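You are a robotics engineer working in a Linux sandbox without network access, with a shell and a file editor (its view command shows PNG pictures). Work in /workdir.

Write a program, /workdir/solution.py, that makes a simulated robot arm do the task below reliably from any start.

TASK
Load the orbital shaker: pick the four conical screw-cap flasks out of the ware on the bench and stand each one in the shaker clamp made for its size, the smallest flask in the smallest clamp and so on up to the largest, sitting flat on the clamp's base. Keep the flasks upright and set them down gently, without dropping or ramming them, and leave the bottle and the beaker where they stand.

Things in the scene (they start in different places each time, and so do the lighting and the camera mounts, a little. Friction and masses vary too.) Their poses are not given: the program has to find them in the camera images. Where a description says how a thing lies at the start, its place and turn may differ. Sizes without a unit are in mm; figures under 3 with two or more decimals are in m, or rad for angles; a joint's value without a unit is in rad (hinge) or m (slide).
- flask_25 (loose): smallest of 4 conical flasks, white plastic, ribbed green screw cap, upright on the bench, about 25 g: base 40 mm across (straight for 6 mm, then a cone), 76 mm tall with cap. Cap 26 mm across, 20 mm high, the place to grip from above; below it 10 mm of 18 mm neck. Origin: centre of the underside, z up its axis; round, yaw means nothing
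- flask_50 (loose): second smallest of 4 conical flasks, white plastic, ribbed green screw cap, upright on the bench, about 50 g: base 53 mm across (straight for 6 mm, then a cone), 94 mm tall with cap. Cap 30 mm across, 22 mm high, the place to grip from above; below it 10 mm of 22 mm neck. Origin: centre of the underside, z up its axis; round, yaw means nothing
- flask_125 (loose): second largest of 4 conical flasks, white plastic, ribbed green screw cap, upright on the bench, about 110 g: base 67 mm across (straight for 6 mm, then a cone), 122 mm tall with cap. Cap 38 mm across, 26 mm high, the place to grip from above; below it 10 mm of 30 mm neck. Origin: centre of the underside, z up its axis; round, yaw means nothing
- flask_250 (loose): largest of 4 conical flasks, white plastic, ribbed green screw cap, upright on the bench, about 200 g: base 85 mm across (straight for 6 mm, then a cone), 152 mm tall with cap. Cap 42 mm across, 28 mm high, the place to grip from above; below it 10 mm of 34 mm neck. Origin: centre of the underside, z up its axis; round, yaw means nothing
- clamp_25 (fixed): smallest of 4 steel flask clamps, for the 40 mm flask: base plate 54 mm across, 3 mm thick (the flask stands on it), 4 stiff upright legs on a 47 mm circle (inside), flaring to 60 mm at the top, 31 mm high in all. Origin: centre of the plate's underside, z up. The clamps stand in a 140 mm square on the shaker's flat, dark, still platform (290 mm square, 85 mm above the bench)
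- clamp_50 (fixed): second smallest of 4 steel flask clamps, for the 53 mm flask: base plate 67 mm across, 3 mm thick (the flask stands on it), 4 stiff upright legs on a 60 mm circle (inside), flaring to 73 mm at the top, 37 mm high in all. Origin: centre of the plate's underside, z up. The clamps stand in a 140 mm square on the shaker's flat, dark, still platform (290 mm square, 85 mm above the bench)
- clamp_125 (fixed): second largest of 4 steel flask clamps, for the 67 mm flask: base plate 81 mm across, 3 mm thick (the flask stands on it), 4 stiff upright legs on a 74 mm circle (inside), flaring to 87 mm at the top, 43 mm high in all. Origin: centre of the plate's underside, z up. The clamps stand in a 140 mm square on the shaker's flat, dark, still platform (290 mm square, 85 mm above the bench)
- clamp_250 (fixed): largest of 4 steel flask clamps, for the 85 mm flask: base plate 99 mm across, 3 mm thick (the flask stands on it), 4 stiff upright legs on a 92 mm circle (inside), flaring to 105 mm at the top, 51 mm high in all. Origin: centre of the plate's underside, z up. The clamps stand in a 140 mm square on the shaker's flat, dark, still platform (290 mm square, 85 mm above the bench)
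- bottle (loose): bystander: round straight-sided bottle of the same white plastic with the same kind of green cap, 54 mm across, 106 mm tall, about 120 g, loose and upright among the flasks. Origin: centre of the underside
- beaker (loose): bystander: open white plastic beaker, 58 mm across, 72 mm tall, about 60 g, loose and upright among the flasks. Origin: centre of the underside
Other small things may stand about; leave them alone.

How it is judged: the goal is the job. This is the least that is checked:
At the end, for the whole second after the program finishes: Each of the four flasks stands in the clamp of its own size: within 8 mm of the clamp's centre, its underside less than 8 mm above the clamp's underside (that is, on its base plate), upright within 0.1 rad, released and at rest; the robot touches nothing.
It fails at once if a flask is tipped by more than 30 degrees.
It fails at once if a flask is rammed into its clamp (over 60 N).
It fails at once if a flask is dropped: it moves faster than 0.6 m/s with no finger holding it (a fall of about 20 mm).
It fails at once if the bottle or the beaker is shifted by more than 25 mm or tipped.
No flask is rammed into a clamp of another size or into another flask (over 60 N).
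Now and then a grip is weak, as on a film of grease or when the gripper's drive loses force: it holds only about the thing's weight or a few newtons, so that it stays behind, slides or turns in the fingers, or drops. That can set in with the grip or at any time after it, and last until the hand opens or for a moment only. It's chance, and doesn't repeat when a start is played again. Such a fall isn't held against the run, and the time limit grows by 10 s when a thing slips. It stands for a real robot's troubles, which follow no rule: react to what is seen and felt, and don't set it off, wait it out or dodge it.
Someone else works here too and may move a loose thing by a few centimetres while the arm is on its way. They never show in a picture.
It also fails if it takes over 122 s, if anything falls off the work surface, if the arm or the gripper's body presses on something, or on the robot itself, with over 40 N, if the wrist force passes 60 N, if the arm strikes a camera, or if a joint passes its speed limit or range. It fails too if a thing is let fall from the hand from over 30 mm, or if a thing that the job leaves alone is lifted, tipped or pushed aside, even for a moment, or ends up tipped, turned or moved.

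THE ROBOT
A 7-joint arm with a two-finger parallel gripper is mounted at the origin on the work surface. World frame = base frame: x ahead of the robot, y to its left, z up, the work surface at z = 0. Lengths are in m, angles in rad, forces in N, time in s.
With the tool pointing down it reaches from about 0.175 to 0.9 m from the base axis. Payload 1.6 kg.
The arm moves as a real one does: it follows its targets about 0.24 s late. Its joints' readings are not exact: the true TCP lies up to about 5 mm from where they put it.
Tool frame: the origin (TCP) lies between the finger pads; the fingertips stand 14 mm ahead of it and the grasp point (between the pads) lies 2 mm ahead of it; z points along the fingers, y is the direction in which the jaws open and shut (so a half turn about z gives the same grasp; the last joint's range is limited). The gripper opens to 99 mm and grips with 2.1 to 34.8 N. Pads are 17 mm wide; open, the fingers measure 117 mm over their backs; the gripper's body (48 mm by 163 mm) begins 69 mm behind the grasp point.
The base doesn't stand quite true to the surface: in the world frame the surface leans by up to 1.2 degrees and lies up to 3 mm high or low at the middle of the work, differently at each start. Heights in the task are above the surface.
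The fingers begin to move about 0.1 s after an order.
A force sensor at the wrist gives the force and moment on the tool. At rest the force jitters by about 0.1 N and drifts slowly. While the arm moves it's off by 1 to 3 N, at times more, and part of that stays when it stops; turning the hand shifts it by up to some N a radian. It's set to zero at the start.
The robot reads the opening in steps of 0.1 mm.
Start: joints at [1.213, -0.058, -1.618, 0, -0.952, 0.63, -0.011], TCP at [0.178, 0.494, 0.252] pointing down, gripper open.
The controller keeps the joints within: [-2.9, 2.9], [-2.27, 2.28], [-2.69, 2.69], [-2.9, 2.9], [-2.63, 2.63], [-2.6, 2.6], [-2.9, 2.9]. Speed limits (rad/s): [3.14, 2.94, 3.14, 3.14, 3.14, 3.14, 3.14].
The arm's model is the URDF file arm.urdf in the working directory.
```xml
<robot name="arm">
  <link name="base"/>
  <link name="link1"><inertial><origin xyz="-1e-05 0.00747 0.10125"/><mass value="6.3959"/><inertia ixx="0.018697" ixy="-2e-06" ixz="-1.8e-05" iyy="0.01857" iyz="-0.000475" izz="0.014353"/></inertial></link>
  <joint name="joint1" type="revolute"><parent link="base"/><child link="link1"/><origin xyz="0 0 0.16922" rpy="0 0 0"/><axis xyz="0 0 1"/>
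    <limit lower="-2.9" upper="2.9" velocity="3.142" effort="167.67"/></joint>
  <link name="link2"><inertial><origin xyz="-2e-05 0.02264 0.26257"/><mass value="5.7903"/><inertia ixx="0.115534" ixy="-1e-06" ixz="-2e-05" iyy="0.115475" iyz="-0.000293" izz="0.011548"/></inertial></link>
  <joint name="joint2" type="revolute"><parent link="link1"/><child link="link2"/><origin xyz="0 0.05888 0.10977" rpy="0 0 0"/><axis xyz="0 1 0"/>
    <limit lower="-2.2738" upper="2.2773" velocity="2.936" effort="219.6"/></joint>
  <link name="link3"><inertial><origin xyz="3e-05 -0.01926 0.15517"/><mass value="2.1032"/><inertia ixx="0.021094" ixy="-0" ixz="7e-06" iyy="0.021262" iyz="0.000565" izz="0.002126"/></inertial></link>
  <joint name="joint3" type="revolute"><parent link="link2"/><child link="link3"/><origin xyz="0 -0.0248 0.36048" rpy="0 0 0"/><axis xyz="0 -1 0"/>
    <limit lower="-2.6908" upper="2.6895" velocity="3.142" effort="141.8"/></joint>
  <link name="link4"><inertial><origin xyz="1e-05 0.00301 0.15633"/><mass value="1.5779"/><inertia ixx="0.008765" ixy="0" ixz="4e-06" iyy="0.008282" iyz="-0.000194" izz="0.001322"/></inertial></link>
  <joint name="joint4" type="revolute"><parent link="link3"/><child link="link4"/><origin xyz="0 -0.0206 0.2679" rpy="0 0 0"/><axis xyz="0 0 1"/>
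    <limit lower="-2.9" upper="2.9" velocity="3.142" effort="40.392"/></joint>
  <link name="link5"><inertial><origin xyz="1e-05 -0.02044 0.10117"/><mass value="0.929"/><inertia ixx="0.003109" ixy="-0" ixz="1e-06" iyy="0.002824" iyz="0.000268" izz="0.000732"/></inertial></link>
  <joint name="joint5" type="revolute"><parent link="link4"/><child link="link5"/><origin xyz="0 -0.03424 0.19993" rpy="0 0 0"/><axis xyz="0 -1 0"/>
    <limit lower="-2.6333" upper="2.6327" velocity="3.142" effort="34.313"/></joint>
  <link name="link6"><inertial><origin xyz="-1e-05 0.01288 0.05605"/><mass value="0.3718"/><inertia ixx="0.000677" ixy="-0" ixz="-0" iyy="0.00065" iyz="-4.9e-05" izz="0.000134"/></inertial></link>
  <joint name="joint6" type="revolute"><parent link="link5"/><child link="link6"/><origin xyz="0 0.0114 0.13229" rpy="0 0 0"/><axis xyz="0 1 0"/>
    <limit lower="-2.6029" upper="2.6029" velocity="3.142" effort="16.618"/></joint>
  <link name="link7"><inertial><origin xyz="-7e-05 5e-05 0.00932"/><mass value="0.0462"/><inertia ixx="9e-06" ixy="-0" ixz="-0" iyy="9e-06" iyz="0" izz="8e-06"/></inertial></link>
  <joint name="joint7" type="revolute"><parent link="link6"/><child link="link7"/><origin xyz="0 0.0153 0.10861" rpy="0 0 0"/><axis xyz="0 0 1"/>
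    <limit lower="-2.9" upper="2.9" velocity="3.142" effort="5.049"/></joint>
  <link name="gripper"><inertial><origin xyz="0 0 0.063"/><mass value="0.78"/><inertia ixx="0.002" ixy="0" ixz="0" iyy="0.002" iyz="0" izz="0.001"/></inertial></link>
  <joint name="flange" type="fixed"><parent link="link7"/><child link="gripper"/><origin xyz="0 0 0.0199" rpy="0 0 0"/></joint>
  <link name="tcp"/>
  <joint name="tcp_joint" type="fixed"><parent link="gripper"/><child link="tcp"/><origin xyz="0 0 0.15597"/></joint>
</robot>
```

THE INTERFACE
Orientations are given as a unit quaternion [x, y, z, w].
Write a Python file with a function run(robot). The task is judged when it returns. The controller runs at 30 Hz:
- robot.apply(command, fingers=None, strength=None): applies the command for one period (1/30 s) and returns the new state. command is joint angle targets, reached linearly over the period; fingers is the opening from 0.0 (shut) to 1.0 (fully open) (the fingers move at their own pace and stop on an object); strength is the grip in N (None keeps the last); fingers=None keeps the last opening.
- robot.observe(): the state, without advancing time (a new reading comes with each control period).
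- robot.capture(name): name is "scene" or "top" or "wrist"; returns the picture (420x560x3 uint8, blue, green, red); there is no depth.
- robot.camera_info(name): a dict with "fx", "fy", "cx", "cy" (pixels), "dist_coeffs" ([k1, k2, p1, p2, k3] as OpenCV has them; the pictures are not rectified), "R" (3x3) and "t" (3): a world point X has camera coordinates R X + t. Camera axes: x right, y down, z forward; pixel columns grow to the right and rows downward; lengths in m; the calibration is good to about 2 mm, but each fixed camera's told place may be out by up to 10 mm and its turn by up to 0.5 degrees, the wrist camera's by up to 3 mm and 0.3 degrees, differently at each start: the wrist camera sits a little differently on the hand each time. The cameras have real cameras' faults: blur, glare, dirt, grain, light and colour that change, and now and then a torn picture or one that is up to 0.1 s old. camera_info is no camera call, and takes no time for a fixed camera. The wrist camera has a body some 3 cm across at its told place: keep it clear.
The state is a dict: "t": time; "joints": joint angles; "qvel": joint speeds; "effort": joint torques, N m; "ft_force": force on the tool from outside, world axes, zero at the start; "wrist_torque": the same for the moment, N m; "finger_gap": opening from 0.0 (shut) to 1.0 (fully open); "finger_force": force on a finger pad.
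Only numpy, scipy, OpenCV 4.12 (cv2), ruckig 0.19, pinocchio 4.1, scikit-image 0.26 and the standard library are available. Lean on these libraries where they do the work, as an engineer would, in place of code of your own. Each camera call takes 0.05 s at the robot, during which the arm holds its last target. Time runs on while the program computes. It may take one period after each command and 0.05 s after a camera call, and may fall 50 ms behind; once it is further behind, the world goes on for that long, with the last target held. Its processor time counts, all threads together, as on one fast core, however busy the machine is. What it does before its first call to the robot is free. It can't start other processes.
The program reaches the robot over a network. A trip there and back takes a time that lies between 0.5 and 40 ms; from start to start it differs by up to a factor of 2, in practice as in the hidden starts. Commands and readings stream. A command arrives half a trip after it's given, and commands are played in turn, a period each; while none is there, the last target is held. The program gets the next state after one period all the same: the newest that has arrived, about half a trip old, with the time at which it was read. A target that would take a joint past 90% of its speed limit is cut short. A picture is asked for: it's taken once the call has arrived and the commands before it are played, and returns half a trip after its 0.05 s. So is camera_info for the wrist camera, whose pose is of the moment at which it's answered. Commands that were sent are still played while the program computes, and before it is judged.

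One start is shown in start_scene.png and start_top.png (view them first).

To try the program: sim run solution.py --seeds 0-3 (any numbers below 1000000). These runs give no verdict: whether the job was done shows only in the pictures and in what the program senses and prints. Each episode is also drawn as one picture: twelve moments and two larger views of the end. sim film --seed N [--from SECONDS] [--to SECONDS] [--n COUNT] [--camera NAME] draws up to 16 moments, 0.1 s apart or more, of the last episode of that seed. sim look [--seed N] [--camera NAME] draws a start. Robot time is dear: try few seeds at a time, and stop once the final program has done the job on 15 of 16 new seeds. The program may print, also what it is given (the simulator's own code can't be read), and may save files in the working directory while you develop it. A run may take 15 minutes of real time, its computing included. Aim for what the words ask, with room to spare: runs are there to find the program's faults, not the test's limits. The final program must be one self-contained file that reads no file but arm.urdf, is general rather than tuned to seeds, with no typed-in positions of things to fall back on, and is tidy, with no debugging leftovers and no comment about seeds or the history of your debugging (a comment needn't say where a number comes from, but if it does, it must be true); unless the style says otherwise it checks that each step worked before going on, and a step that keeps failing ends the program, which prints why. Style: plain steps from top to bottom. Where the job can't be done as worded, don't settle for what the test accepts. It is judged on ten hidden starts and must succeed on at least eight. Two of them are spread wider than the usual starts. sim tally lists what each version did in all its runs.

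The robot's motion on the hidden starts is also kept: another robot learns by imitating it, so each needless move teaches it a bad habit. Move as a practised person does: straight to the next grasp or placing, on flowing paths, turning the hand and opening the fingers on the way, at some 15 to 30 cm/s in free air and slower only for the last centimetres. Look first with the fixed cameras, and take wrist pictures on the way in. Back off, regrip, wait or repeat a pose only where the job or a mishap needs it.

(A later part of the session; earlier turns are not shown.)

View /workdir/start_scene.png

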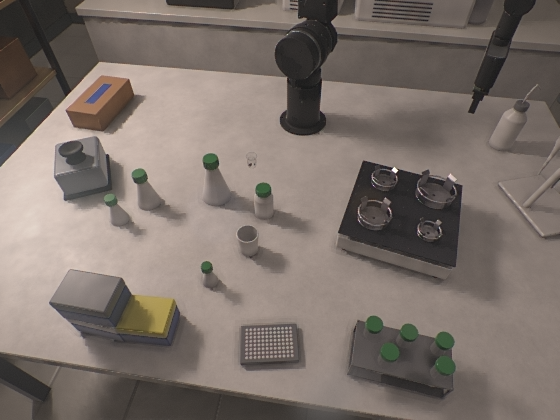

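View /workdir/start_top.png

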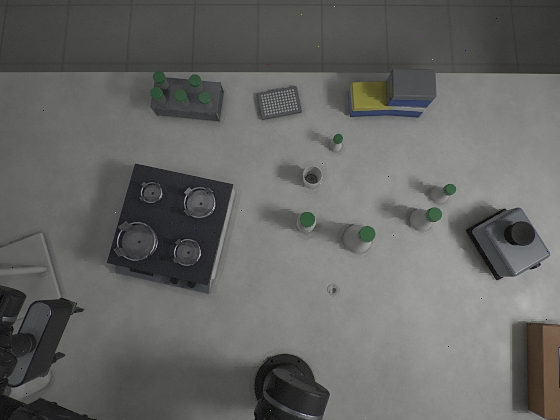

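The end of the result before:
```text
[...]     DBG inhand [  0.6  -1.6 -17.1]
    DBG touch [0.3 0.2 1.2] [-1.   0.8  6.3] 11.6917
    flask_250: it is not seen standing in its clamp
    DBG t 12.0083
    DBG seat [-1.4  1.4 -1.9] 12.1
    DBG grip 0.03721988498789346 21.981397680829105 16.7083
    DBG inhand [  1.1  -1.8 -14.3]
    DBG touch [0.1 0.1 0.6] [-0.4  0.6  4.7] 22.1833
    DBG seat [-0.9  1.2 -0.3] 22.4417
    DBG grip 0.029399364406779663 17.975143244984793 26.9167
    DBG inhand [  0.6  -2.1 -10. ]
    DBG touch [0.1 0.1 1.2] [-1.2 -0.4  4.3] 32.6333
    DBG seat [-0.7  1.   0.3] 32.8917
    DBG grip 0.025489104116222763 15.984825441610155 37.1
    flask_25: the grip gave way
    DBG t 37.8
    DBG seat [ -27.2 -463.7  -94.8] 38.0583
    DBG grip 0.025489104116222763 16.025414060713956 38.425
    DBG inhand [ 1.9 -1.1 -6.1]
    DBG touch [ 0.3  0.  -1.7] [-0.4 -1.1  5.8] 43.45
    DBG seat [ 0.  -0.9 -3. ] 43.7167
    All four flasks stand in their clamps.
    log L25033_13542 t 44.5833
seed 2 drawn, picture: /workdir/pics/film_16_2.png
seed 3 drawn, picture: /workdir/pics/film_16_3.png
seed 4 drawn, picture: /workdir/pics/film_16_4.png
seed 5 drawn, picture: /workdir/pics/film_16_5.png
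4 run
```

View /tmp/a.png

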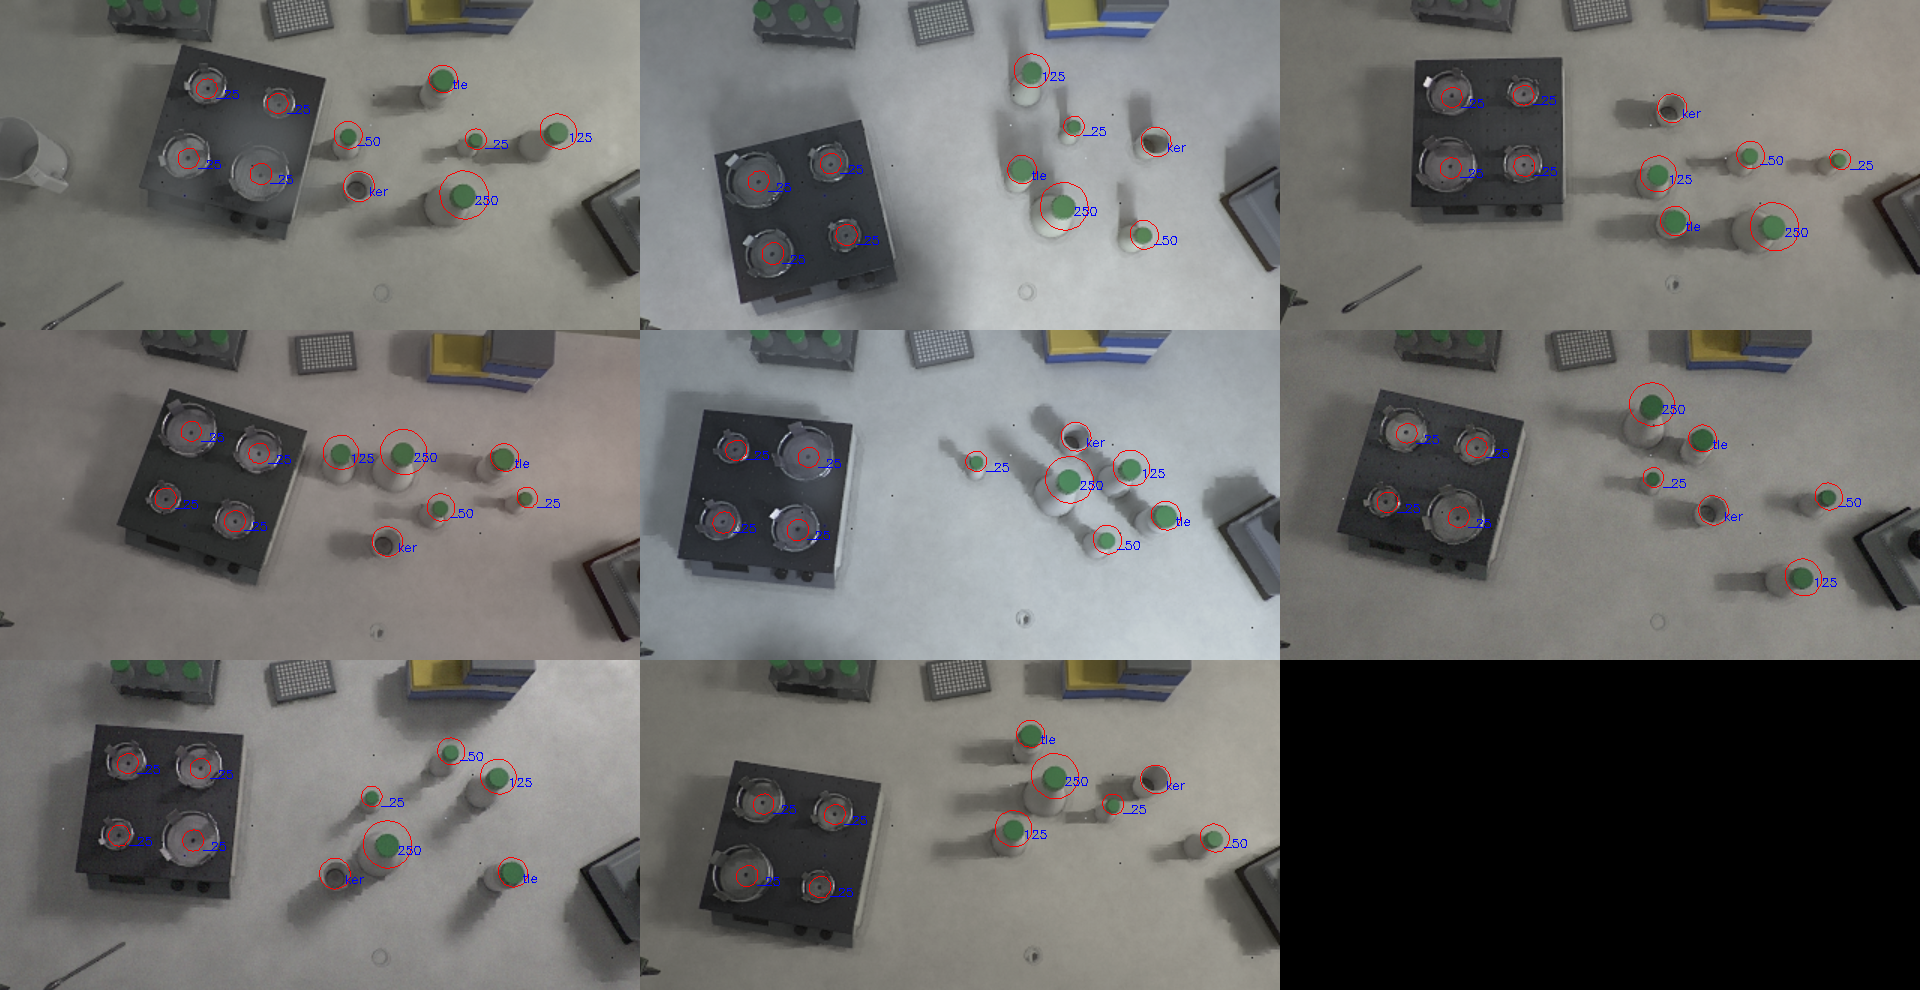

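```bash
cd /workdir; awk '/^seed 3: ran/{f=1} f{print; if(++n>12)exit}' o.txt;  awk '/^seed 5: ran/{f=1} f{print; if(++n>26)exit}' o.txt; python t2.py L25033_13536 5.1 5.3; python t2.py L25034_13538 6.0 6.2; python t2.py L25033_13542 37 38.6 2; python - <<'E'
import pickle,cv2,numpy as np
def W(n): return [e[2] for e in pickle.load(open('d/'+n+'.pkl','rb')) if e[0]=='cap' and e[1]=='wrist']
a=W('L25034_13538');b=W('L25033_13542');c=W('L25033_13540')
cv2.imwrite('/tmp/a.png',np.vstack([np.hstack([a[0],a[1],c[0]]),np.hstack([b[0],b[6],b[7]])]))
E
```

View /tmp/a.png

```text
seed 3: ran (44.47 s, 0.54 s of it while the program computed)
  peaks (forces smoothed over 0.04 s; joint_speed as a share of its limit): {'wrist_N': 8.91, 'joint_speed': 0.21}; upsets: ['flask_25 was moved 25 mm at 6.1 s']
  printed:
    DBG ware -6.86 -3.15 [-0.02   0.011 -0.008 -0.033  0.022]
    DBG beaker 0.15 0.11484374
    DBG shaker 0.59801114 0.37616765
    DBG shk [550.2 226.9  84.9   0.  -27.4  21.4] [  3.7   5.1  -3.1   0.  -27.4 -30.9] [50, 48] 0.95 [-1.8 -0.1 -2.1  0.3  0.  -0.7] 0.6
    DBG sizes [ 0.37 -0.02  0.24  0.4 ] 0.007625792175531387
    DBG shk [549.1 226.2  87.    5.7 -18.6  31.2] [  2.6   4.5  -1.    5.7 -18.6 -21.2] [59, 74] 0.98 [-0.4 -0.  -0.1  0.1 -0.4 -0.2  0.1 -0.2] 0.63
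    DBG sizes [0.57 0.39 0.55 0.46] 0.7915515601634979
    DBG cap flask_250 [ 366.7 -300.8  145.4] [-6.   0.4  0.7] 0.95
    DBG cap flask_250 [ 366.  -300.9  143.1] [-0.7 -0.1 -2.3] 0.97
    DBG cap flask_250 [ 366.1 -300.6  144.7] [0.  0.3 1.6] 0.86
seed 5: ran (45.89 s, 0.52 s of it while the program computed)
  peaks (forces smoothed over 0.04 s; joint_speed as a share of its limit): {'wrist_N': 8.15, 'joint_speed': 0.2}
  printed:
    DBG ware -5.67 -3.81 [-0.013 -0.019 -0.003  0.025 -0.024]
    DBG beaker 0.1393078 0.115540616
    DBG shaker 0.6183773 0.3651539
    DBG shk [ 5.167e+02  3.476e+02  9.010e+01  1.720e+01 -3.000e-01 -1.212e+02] [ 5.  -0.5  2.1 17.2 -0.3  1. ] [66, 64] 0.98 [ 0.4  0.  -0.2 -0.1 -0.4 -0.3  0.  -0.2] 0.84
    DBG sizes [0.51 0.6  0.5  0.14] 0.4299924988299608
    DBG cap flask_250 [ 510.7 -216.9  144.1] [-1.3 -5.2 -0.3] 0.97
    DBG cap flask_250 [ 510.6 -217.7  141.6] [-0.1 -0.8 -2.5] 0.95
    DBG cap flask_250 [ 510.3 -216.8  142.9] [-0.4  0.9  1.3] 0.86
    DBG grip 0.04141979418886199 26.007732622674666 6.4833
    DBG cap flask_250 [575.6 239.6 360.5] [ 1.1 -2.4  1.3] 0.83
    DBG inhand [  0.8  -1.9 -16. ]
    DBG shk [ 5.177e+02  3.478e+02  8.970e+01  1.520e+01  1.000e-01 -1.193e+02] [ 1.   0.2 -0.3 -2.   0.4  1.9] [61, 50] 0.96 [-0.7  0.1 -0.2  0.4] 0.66
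    DBG cap flask_250 [578.9 265.8 315.2] [0.1 0.3 1.2] 0.81
    DBG inhand [  0.6  -1.6 -17.1]
    DBG shk [ 517.5  348.3   89.1   14.9   -3.9 -120.8] [-0.2  0.5 -0.6 -0.3 -4.  -1.5] [55, 52] 0.91 [-1.6  0.2 -0.5  0.4] 0.62
    DBG touch [0.3 0.2 1.2] [-1.   0.8  6.3] 11.6917
    DBG cap flask_250 [578.  269.1 240.7] [-0.2  0.8 -0.7] 0.42
    DBG cap flask_250 [577.9 268.9 240.6] [-0.4  0.6 -0.8] 0.45
    flask_250: it is not seen standing in its clamp
    DBG t 12.0083
    DBG cap flask_250 [576.6 269.5 238.2] [-1.7  1.2 -1.9] 0.92
    DBG seat [-1.4  1.4 -1.9] 12.1
    DBG cap flask_125 [ 539.5 -343.9  109.9] [  1.2 -11.1  -2.5] 0.95
    DBG cap flask_125 [ 539.  -340.7  110. ] [-0.5  3.2  0.1] 0.89
5.117 [ 659.3 -115.8  165.7] [ 660.  -116.   177.3] [-1.5 -1.6 -0.6] [ -1.3 -15.2  15.3] 78.1 0.0
5.150 [ 659.4 -115.8  163.7] [ 659.8 -115.9  175.4] [-1.9 -1.5 -0.3] [  4.9 -13.3  12.9] 78.1 0.0
5.183 [ 659.4 -115.7  161.7] [ 659.7 -115.9  173.6] [-1.5 -1.2 -0.6] [ 3.2 -9.7 23.2] 78.1 0.0
5.217 [ 659.5 -115.7  159.7] [ 659.6 -115.9  171.9] [-1.8 -1.1 -0.6] [  9.5 -13.4  15.7] 78.1 0.0
5.250 [ 659.5 -115.7  157.7] [ 659.6 -115.9  170.3] [-1.3 -0.6  0.3] [  7.3 -13.6  14.6] 78.1 0.0
5.283 [ 659.6 -115.7  155.7] [ 659.7 -115.9  168.7] [-1.6 -0.9  0.3] [  1.9 -16.7  22.3] 78.1 0.0
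6.017 [ 371.6 -301.5  203.7] [ 374.5 -286.7  230.1] [-0.9 -2.6 -0.8] [-57.7  28.9  14.9] 78.1 0.0
6.050 [ 371.7 -301.5  199.6] [ 373.9 -290.3  227.1] [-1.  -2.9  0.8] [-61.4  19.2   6.6] 78.1 0.0
6.083 [ 371.8 -301.5  195.8] [ 373.4 -293.   223.6] [-0.4 -2.6 -1. ] [-61.1  14.3   6.1] 78.1 0.0
cap wrist 6.0833 6.1417 [ 372.8 -296.1  217. ]
6.175 [ 371.6 -301.5  192.4] [ 372.4 -297.1  213. ] [-0.6 -3.1 -0.3] [-45.1   9.3   9.8] 78.1 0.0
37.067 [566.2 -53.   61. ] [566.4 -53.1  61.7] [ 2.3 -1.4  0.1] [ -89.9 -140.9   46.2] 30.7 0.0
37.133 [566.2 -53.   61. ] [566.4 -53.1  61.6] [ 2.1 -1.4  0.5] [ -92.9 -123.7   52.4] 25.5 15.9
37.200 [566.2 -53.   61.5] [566.5 -53.1  61.5] [ 2.1 -1.1  1.3] [ -92.4 -115.5   48.9] 25.5 15.9
37.267 [566.2 -53.   63.2] [566.5 -53.1  61.5] [ 2.2 -1.6 -0.6] [-118.4 -129.8   43.8] 25.5 12.0
37.333 [566.2 -53.   67.6] [566.4 -53.   61.4] [ 2.3 -1.4 -0.4] [ -82.1 -129.3   43. ] 25.6 5.9
37.400 [566.2 -53.   64.4] [566.3 -53.   61.6] [ 2.2 -1.6 -0.4] [ -93.5 -144.9   42.1] 25.8 5.6
37.467 [566.2 -53.   63.9] [565.8 -53.   62.3] [ 2.3 -1.3 -0.3] [ -95.4 -136.    45.6] 25.8 5.6
37.533 [566.2 -53.   63. ] [566.  -53.   63.1] [ 2.9 -1.5  0.1] [-109.7 -158.2   56.8] 25.8 5.6
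37.600 [566.2 -53.   61.9] [566.2 -53.   63.5] [ 2.6 -1.7 -0.3] [-104.9 -171.7   54. ] 25.8 5.6
37.667 [566.2 -53.   61.2] [566.2 -53.   63.5] [ 2.6 -1.6 -0.4] [-106.2 -163.3   54.8] 25.8 5.6
37.733 [566.2 -53.   61. ] [566.2 -53.   63.4] [ 2.6 -1.7 -0.3] [-101.9 -168.    58.5] 25.8 5.6
37.800 [566.2 -53.   61. ] [566.2 -53.   62.9] [ 2.7 -1.6 -0.3] [-102.6 -167.8   65.4] 25.8 5.6
37.867 [566.2 -53.   62.9] [566.3 -53.   62.4] [ 2.7 -1.3 -0.4] [-104.  -168.8   60.1] 25.8 5.6
37.933 [566.2 -53.   62.9] [566.2 -53.   62.1] [ 2.7 -1.4 -0.1] [-101.2 -169.3   54.9] 27.7 0.0
38.000 [566.2 -53.   62.9] [566.2 -53.   62.1] [ 2.7 -1.4 -0. ] [-102.3 -169.5   61.7] 40.4 0.0
cap wrist 38.0 38.0583 [566.2 -53.   62.1]
cap wrist 38.0583 38.125 [566.3 -53.   62.3]
38.192 [566.2 -53.1  62.9] [566.3 -53.   62.5] [ 2.6 -1.5  0.2] [ -96.8 -163.6   64.9] 61.6 0.0
38.258 [566.1 -53.5  62.7] [566.3 -53.   62.6] [ 2.6 -1.3  0.1] [-101.5 -148.4   53.8] 60.0 0.0
38.325 [566.  -54.2  62.5] [566.3 -53.   62.7] [ 2.6 -1.5 -0. ] [ -96.3 -147.8   54.8] 47.4 0.0
38.392 [566.  -54.9  62.2] [566.3 -53.   62.8] [ 2.5 -1.5 -0.1] [ -98.1 -154.7   55.5] 30.7 0.0
38.458 [565.9 -55.4  62. ] [566.3 -53.1  62.8] [ 2.7 -1.4  0. ] [ -65.9 -162.7   54.5] 25.5 16.0
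38.525 [565.9 -55.6  62.4] [566.3 -53.4  62.8] [ 2.4 -1.5  0.2] [ -47.1 -157.3   54.7] 25.5 16.0
38.592 [565.9 -55.6  64.1] [566.2 -54.   62.7] [ 2.7 -1.5  0.6] [ -30.8 -149.2   52.8] 25.5 16.0
```

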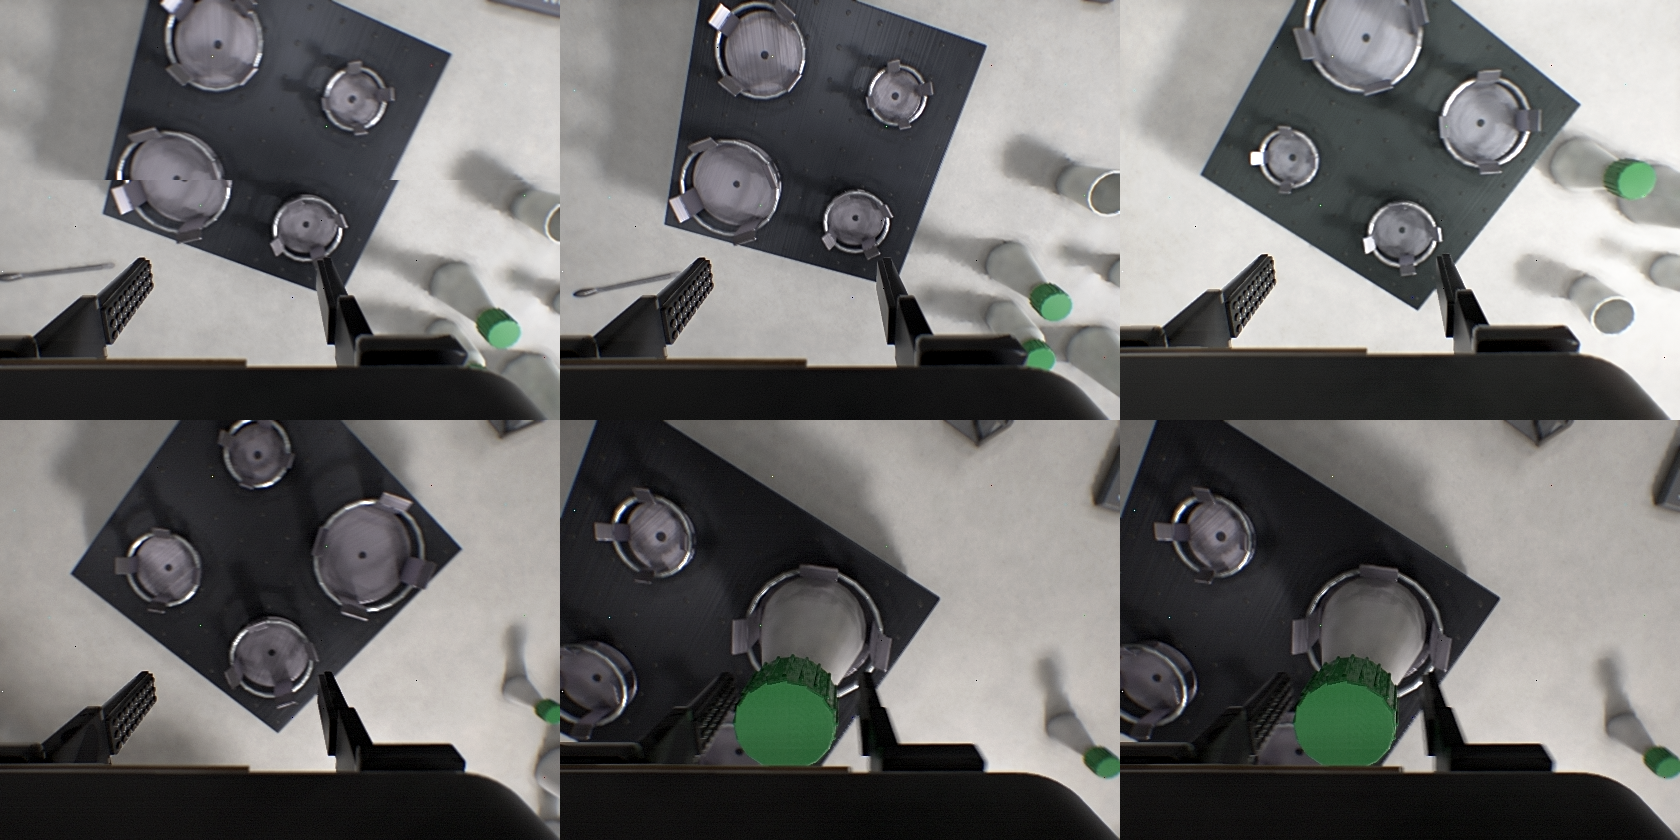

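```bash
cd /workdir; python - <<'E'
s=open('a_head.py').read()
a=s.index("            behind = sample(colour");b=s.index("        else:\n            steps = -np")
s=s[:a]+'''            behind, ahead = (sample(colour, across + d * normals[:, None]) for d in (-3, 3))
            fading = np.clip(3 * (behind - ahead) / max(np.median(behind[:, 0]), 1), 0, 1)
            steps = fading * np.maximum(np.gradient(sample(plain, across), axis=1), -np.gradient(sample(g, across), axis=1))
'''+s[b:]
s=s.replace("# Colour finds the outline, but is smeared; the step in the other two planes is sharp.","# Colour finds the outline, but is smeared; the step to a lighter or darker ground there is sharp.")
s=s.replace("and an edge against a dark finger is none to go by.","and a strong step surer than a faint one.")
open('a_head.py','w').write(s)
s=open('c_job.py').read()
s=s.replace("1 - 0.04 / np","1 - 0.025 / np").replace("middle[2] + 0.22","middle[2] + 0.23").replace("orders[-2][0] > 0.1:","orders[-2][0] > 0.15:")
s=s.replace('''    for _ in range(TRIES):
        view = arm.picture()
        shaker = measure_shaker(view, bench.shaker, SURVEY''','''    for attempt in range(TRIES + 1):
        if attempt > 1:   # two pictures in passing were no good: stop for the next
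            arm.halt()
            arm.add(lookout + UP * 0.02 * (attempt - 1), NEARING)
            arm.move(within=0.003)
        view = arm.picture()
        shaker = measure_shaker(view, bench.shaker, SURVEY''').replace('''        arm.halt()
        lookout[2] += 0.02
        arm.add(lookout, NEARING)
        arm.move(within=0.003)
''','')
open('c_job.py','w').write(s)
s=open('replay.py').read()
s=s.replace(".03,{})",".03,[])").replace("(0,-.008,-.016,.008)","(0,-.016,.008)").replace("                    p=measure_shaker","                    #p=measure_shaker")
s+='''                elif a['finger_force']<1 and .01<a['finger_gap']*.099-2*f.cap_radius<.03 and abs(H.translation[2]-.088-f.height+f.cap_height/2)<.008:
                    print('   post',end=' ');measure_cap(v,f,carried(H,[0,0,-f.cap_height/2]),.03,[])
'''
open('replay.py','w').write(s)
E
python replay.py L24797_9391 L25033_13542 L25034_13538 L25033_13536| grep -v shak; python t3.py | grep -E 'DBG (cap)' | head -12
cat > plot.py <<'E'
import pickle,sys,numpy as np,cv2,pinocchio as pin
m=pin.buildModelFromUrdf('arm.urdf');dd=m.createData()
def fk(q): pin.framesForwardKinematics(m,dd,np.array(q));return dd.oMf[m.getFrameId('tcp')].translation.copy()
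rows=[]
for n in sys.argv[1:]:
    L=pickle.load(open('d/'+n+'.pkl','rb'));S=[e[1] for e in L if e[0]=='app']
    t=np.array([s['t'] for s in S]);P=np.array([fk(s['joints']) for s in S]);v=np.linalg.norm(np.gradient(P,t,axis=0),axis=1)
    F=np.array([s['ft_force'] for s in S]);M=np.array([s['wrist_torque'] for s in S])
    im=np.full((560,1900,3),255,np.uint8);X=t*1900/max(46,t[-1])
    for y,c in((350-v*1000,(0,0,255)),(350-P[:,2]*800,(255,0,0)),(350-np.array([s['finger_gap'] for s in S])*100,(0,150,0)),(420-F[:,2]*8,(0,0,0)),(490-M[:,0]*200,(200,0,200)),(490-M[:,1]*200,(0,140,255))): cv2.polylines(im,[np.int32(np.c_[X,y])],False,c)
    for y in(50,200,350): cv2.line(im,(0,y),(1900,y),(200,200,200))
    rows.append(im)
cv2.imwrite('/tmp/a.png',np.vstack(rows))
E
python plot.py L25033_13536 L25033_13542
```

View /tmp/a.png

```text
DBG shk [ 566.1  138.1   90.5   20.8    5.5 -252. ] [ -9.8  -5.7   2.5  20.8   5.5 -25.1] [66, 59] 0.92 [ 0.3 -0.2 -0.1  0.1 -0.4 -0.2  0.  -0.3] 0.79
  pre flask_250 [  1.    0.4 -11. ] cap z 0.1498
    inhand flask_250 [array([  1.5,  -1.7, -15. ]), array([  1.3,  -1.8, -15.2]), array([  1.5,  -1.7, -15. ])]
    inhand flask_250 [array([  1.6,  -1.8, -14.8]), array([  1.5,  -1.8, -15. ]), array([  1.3,  -1.8, -15.2])]
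   post DBG cap flask_250 [480.8  87.3 240.8] [-1.5 -0.3  0.5] 0.91
  pre flask_125 [ 1.2  0.1 -7.2] cap z 0.1175
    inhand flask_125 [array([  1.5,  -1.9, -10.7]), array([  1.3,  -1.9, -10.9]), array([  1.7,  -1.8, -10.5])]
    inhand flask_125 [array([  1.4,  -1.9, -10.9]), array([  1.3,  -1.9, -11. ]), array([  1.6,  -1.9, -10.7])]
   post DBG cap flask_125 [516.  221.5 213.2] [-0.9 -0.9 -2. ] 0.81
  pre flask_50 [ 0.2 -0.2 -6.6] cap z 0.0943
    inhand flask_50 [array([  1. ,  -2. , -10.4]), array([  0.9,  -2. , -10.6]), array([  1.2,  -2. , -10.1])]
    inhand flask_50 [array([  0.4,  -2.2, -11.2]), array([  0.2,  -2.3, -11.5]), array([  0.5,  -2.2, -11. ])]
   post DBG cap flask_50 [648.6 187.  184.3] [-0.8 -1.3 -0.8] 0.86
  pre flask_25 [ 2.3  0.5 -3.2] cap z 0.0728
    inhand flask_25 [array([ 4. , -1.9, -5.6]), array([ 4.1, -1.8, -5.4]), array([ 4.4, -1.8, -4.9])]
    inhand flask_25 [array([ 4.4, -1.7, -5. ]), array([ 4.7, -1.6, -4.4]), array([ 4.7, -1.6, -4.4])]
    inhand flask_25 [array([ 3.9, -1.8, -5.5]), array([ 4.2, -1.7, -5.1]), array([ 4.6, -1.6, -4.5])]
   post DBG cap flask_25 [616.5  53.1 165.2] [-2.6 -1.1 -2.2] 0.82
DBG shk [ 516.7  347.6   90.1   17.2   -0.3 -121.2] [ 5.  -0.5  2.1 17.2 -0.3  1. ] [66, 64] 0.98 [ 0.4  0.  -0.2 -0.1 -0.4 -0.3  0.  -0.2] 0.84
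  pre flask_250 [  0.4   0.7 -11.4] cap z 0.1431
    inhand flask_250 [array([  1.7,  -1.9, -15.1]), array([  1.5,  -1.9, -15.3]), array([  1.7,  -1.9, -15.1])]
    inhand flask_250 [array([  1.8,  -1.8, -15.1]), array([  1.8,  -1.9, -15.2]), array([  1.9,  -1.8, -15. ])]
   post DBG cap flask_250 [576.7 268.8 238.7] [-1.6 -1.5  1. ] 0.76
   post DBG cap flask_250 [576.9 268.9 238.9] [-1.4 -1.3  1.4] 0.78
  pre flask_125 [  0.5   1.3 -10.2] cap z 0.1119
    inhand flask_125 [array([  1.6,  -2. , -13.6]), array([  1.6,  -2. , -13.7]), array([  1.7,  -2. , -13.5])]
   post DBG cap flask_125 [437.9 285.8 211. ] [-0.7 -1.5  2. ] 0.76
  pre flask_50 [ 0.1  0.1 -5.8] cap z 0.0857
    inhand flask_50 [array([ 1.9, -1.7, -8.1]), array([ 1.8, -1.8, -8.3]), array([ 2.3, -1.6, -7.5])]
   post DBG cap flask_50 [453.7 425.1 185.5] [ 0.4 -1.9 -0.6] 0.84
  pre flask_25 [-0.3 -0.  -6.5] cap z 0.0719
    inhand flask_25 [array([ 2.7, -1.6, -5.8]), array([ 2.9, -1.6, -5.5]), array([ 2.8, -1.5, -5.6])]
   post DBG cap flask_25 [595.1 407.7 166.3] [ 0.1 -3.  -1.3] 0.92
DBG shk [550.2 226.9  84.9   0.  -27.4  21.4] [  3.7   5.1  -3.1   0.  -27.4 -30.9] [50, 48] 0.95 [-1.8 -0.1 -2.1  0.3  0.  -0.7] 0.6
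  pre flask_250 [  0.1   0.4 -11.5] cap z 0.1445
    inhand flask_250 [array([  0.1,  -1.4, -15.1]), array([ -0.6,  -1.5, -16. ]), array([  0.2,  -1.4, -15. ])]
    inhand flask_250 [array([ -0.2,  -1.6, -15.5]), array([ -0.5,  -1.7, -15.8]), array([  0.1,  -1.6, -15.1])]
   post DBG cap flask_250 [472.1 292.9 237.5] [-0. -1.  1.] 0.89
  pre flask_125 [-0.1 -0.1 -9.7] cap z 0.1175
    inhand flask_125 [array([ -0.1,  -1.6, -13.6]), array([ -0.1,  -1.7, -13.6]), array([  0.1,  -1.6, -13.4])]
   post DBG cap flask_125 [615.3 297.3 210.4] [ 0.4 -1.3  0.8] 0.87
  pre flask_50 [-0.2  0.6 -8.4] cap z 0.0899
    inhand flask_50 [array([  0.3,  -1.6, -12.4]), array([  0.1,  -1.7, -12.7]), array([  0.4,  -1.6, -12.3])]
   post DBG cap flask_50 [480.3 153.5 179.7] [ 0.1 -1.2  1.6] 0.94
  pre flask_25 [0.1 0.4 2.1] cap z 0.0643
    inhand flask_25 [array([ 0.6, -1.1, -6.1]), array([ 0.1, -1.1, -6.9]), array([ 0.8, -1. , -6. ])]
   post DBG cap flask_25 [623.  158.2 163.9] [ 1.  -0.9 -1.8] 0.87
   post DBG cap flask_25 [622.7 158.2 163.6] [ 0.7 -0.8 -2. ] 0.84
DBG shk [ 536.7  298.8   88.4   13.1    1.2 -218.6] [ -9.9  -7.    0.4  13.1   1.2 -26.6] [68, 67] 0.98 [-0.1 -0.2  0.3  0.  -0.4  0.   0.2 -0.5] 0.48
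  pre flask_250 [ 0.3  0.5 -9.7] cap z 0.1472
    inhand flask_250 [array([  0.2,  -1.7, -13.7]), array([  0.1,  -1.7, -13.8]), array([  0.3,  -1.7, -13.6])]
    inhand flask_250 [array([  0.4,  -1.8, -13.6]), array([  0.3,  -1.8, -13.7]), array([  0.5,  -1.8, -13.4])]
   post DBG cap flask_250 [452.7 244.9 240. ] [-0.6 -0.7 -0.7] 0.93
  pre flask_125 [ 0.3  0.6 -8.7] cap z 0.1131
    inhand flask_125 [array([  0.9,  -1.7, -12.3]), array([  0.9,  -1.8, -12.3]), array([  1. ,  -1.7, -12.2])]
   post DBG cap flask_125 [619.3 352.9 211.8] [-0.7 -0.9 -0.1] 0.91
  pre flask_50 [ 0.2  0.3 -5.7] cap z 0.0837
    inhand flask_50 [array([ 1.4, -1.7, -9.5]), array([ 1.4, -1.7, -9.5]), array([ 1.6, -1.7, -9.2])]
   post DBG cap flask_50 [589.6 215.9 182. ] [-1.1 -1.2 -1. ] 0.93
  pre flask_25 [ 1.2  0.7 -4.1] cap z 0.0714
    inhand flask_25 [array([ 2.4, -1.6, -6.8]), array([ 2.5, -1.6, -6.7]), array([ 3.3, -1.5, -5.6])]
   post DBG cap flask_25 [482.  382.  164.7] [-2.1 -2.2 -3.3] 0.93
DBG cap flask_250 [ 415.5 -195.4  152.9] [  5.2 -13.9   5.9] 0.98
DBG cap flask_250 [ 415.6 -195.4  149.9] [  5.4 -13.9   2.9] 0.97
DBG cap flask_250 [ 415.6 -195.3  145.9] [  5.3 -13.9  -1.1] 0.98
DBG cap flask_250 [ 415.4 -195.3  153. ] [  5.1 -13.9   6. ] 0.99
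DBG cap flask_25 [ 581.8 -240.    76.2] [  7.4 -17.1   5.2] 0.96
DBG cap flask_25 [ 581.5 -239.8   73.2] [  7.1 -17.    2.2] 0.96
DBG cap flask_25 [ 582.2 -240.2   73.8] [  7.8 -17.4   2.8] 0.96
DBG cap flask_25 [ 582.  -240.2   73. ] [  7.6 -17.4   2. ] 0.96
DBG cap flask_25 [ 582.2 -240.4   73.1] [  7.7 -17.5   2.1] 0.96
DBG cap flask_25 [ 582.4 -240.5   73. ] [  7.9 -17.7   2. ] 0.96
DBG cap flask_25 [ 582.2 -240.5   76.2] [  7.7 -17.6   5.2] 0.95
DBG cap flask_250 [ 659.7 -115.9  147.3] [-14.4  -4.8   0.3] 0.94
```

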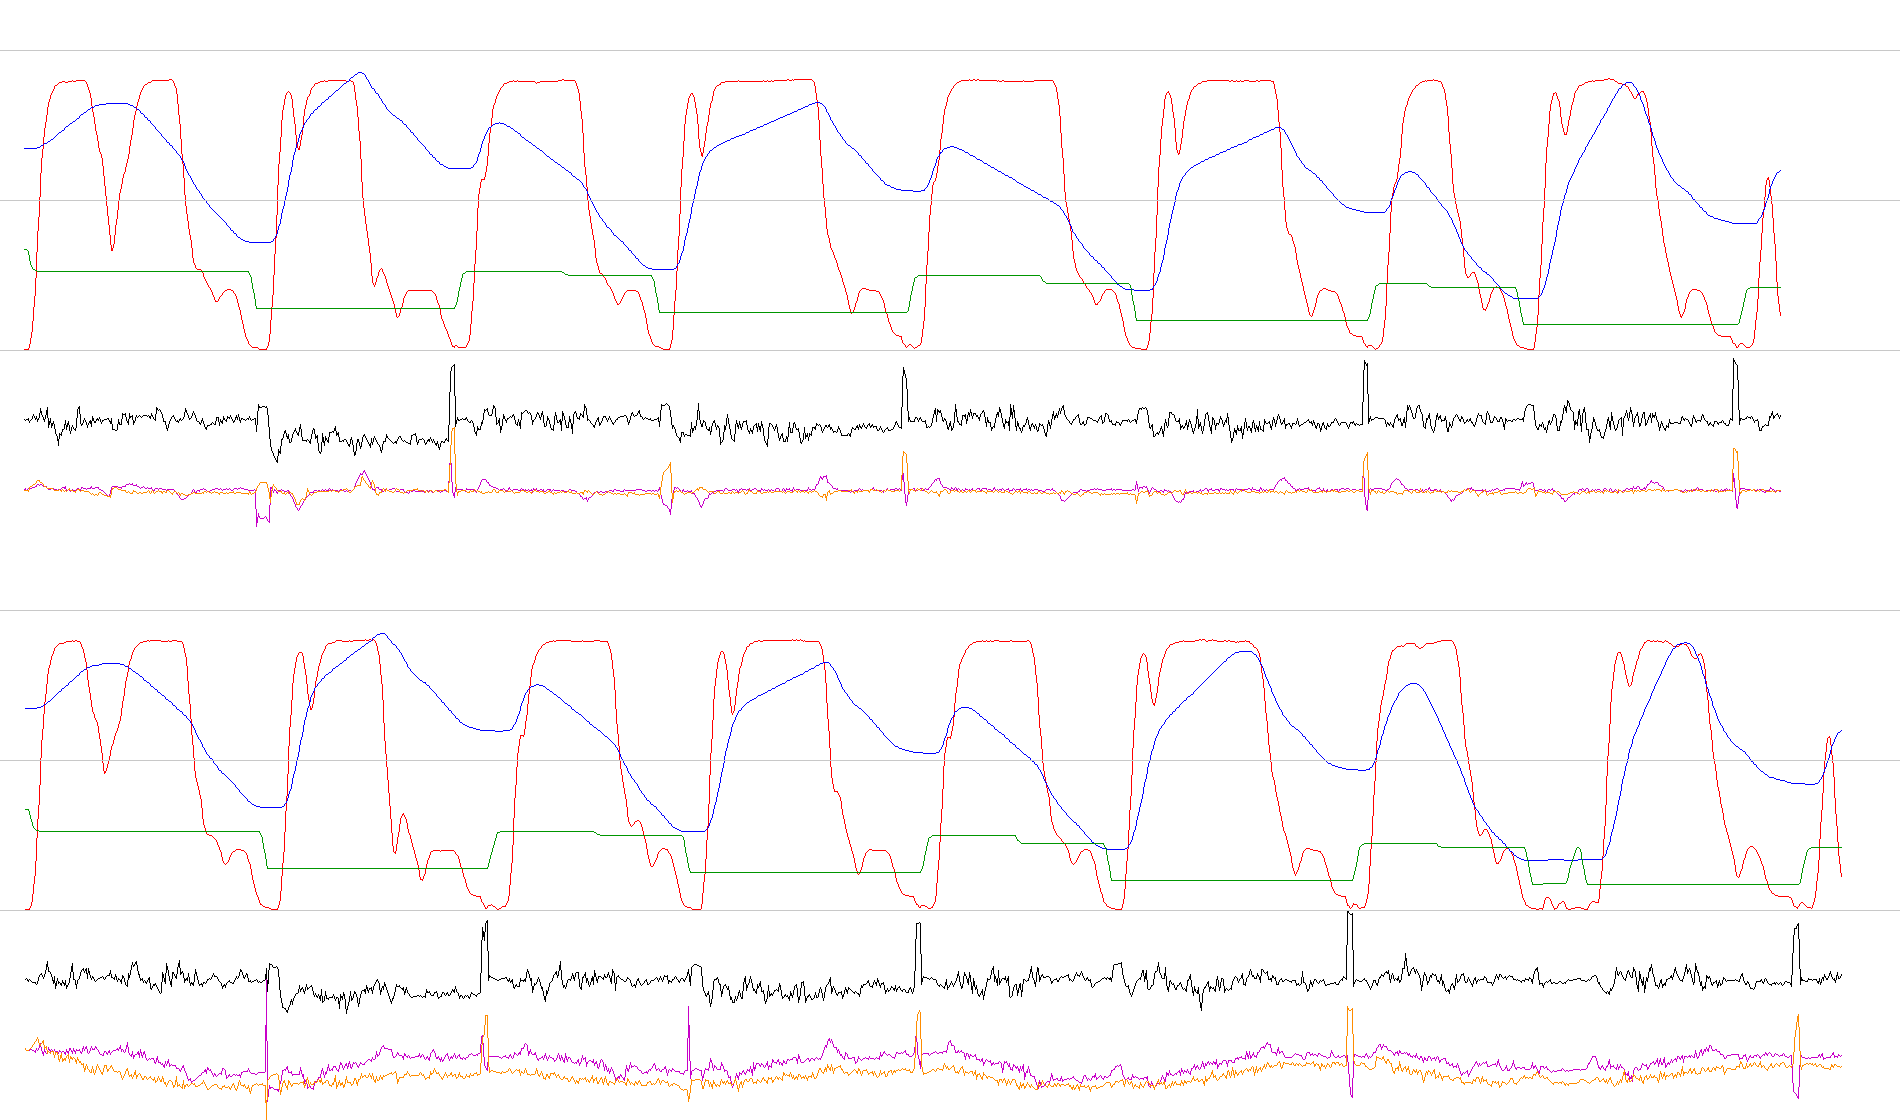

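```bash
cd /workdir; python - <<'E'
s=open('a_head.py').read()
s=s.replace('''about 0.35 on a cap, 0 elsewhere."""''','''0.3 or more on a cap, less where it glares, about 0 elsewhere."""''').replace("return (g - np.maximum(r, b)) / (g + 20)","return (g - np.maximum(r, b)) / np.clip(g + 20, 80, 135)")
s=s.replace("FINGERTIP = 0.014       # ahead of the TCP\n","FINGERTIP = 0.014       # ahead of the TCP\nGRIP_DEPTH = 0.013      # of the TCP below the top of a gripped cap\n")
open('a_head.py','w').write(s)
s=open('c_job.py').read()
s=s.replace("flask.cap_height / 2","GRIP_DEPTH").replace("top[2] > cap[2] - flask.cap_height - 0.015","top[2] > cap[2] - GRIP_DEPTH - FINGERTIP - 0.015").replace("felt()[2] > 2.5","felt()[2] > 3.5")
s=s.replace("(arm.tcp - lookout) @ onward > -0.01)","(arm.tcp - lookout) @ onward > -0.01 and np.linalg.norm(arm.tcp - lookout) < 0.06)")
open('c_job.py','w').write(s)
E
cat > t5.py <<'E'
import pickle,glob
exec(open('a_head.py').read())
def W(n,c='wrist'): return [e[2] for e in pickle.load(open('d/'+n+'.pkl','rb')) if e[0]=='cap' and e[1]==c]
a=W('L25033_13540');b=W('L24797_9390');c=W('L24797_9391')
ims=[a[6],a[-1],b[1],c[11],W('L25033_13542','scene')[0],W('L24797_9390','scene')[0]]
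def f(i):
    g=greenness(i);o=cv2.cvtColor(np.uint8(np.clip(g*600,0,255)),8);o[g>.14,2]=255;o[g>.14,0]=0;return o
cv2.imwrite('/tmp/a.png',np.vstack([np.hstack(x) for x in(ims[:3],[f(i) for i in ims[:3]],ims[3:],[f(i) for i in ims[3:]])]))
E
python t1.py d/g* | grep ware; python t5.py
```

View /tmp/a.png

```text
DBG ware -7.23 -3.01 [-0.002 -0.01   0.021  0.029 -0.013]
DBG ware -3.78 0 [0.021 0.036 0.012 0.059 0.056]
DBG ware -7.1 -3.32 [-0.018  0.018 -0.001 -0.026  0.028]
DBG ware -5.56 -2.75 [-0.041 -0.008 -0.044 -0.109 -0.082]
DBG ware -5.68 -3.91 [-0.013 -0.019 -0.002  0.038 -0.024]
DBG ware -5.27 -0.49 [-0.011 -0.024 -0.04  -0.003 -0.003]
DBG ware -7.81 -3.78 [ 0.001 -0.002  0.022  0.019 -0.   ]
DBG ware -6.92 -3.39 [-0.008 -0.006  0.003  0.03  -0.   ]
```

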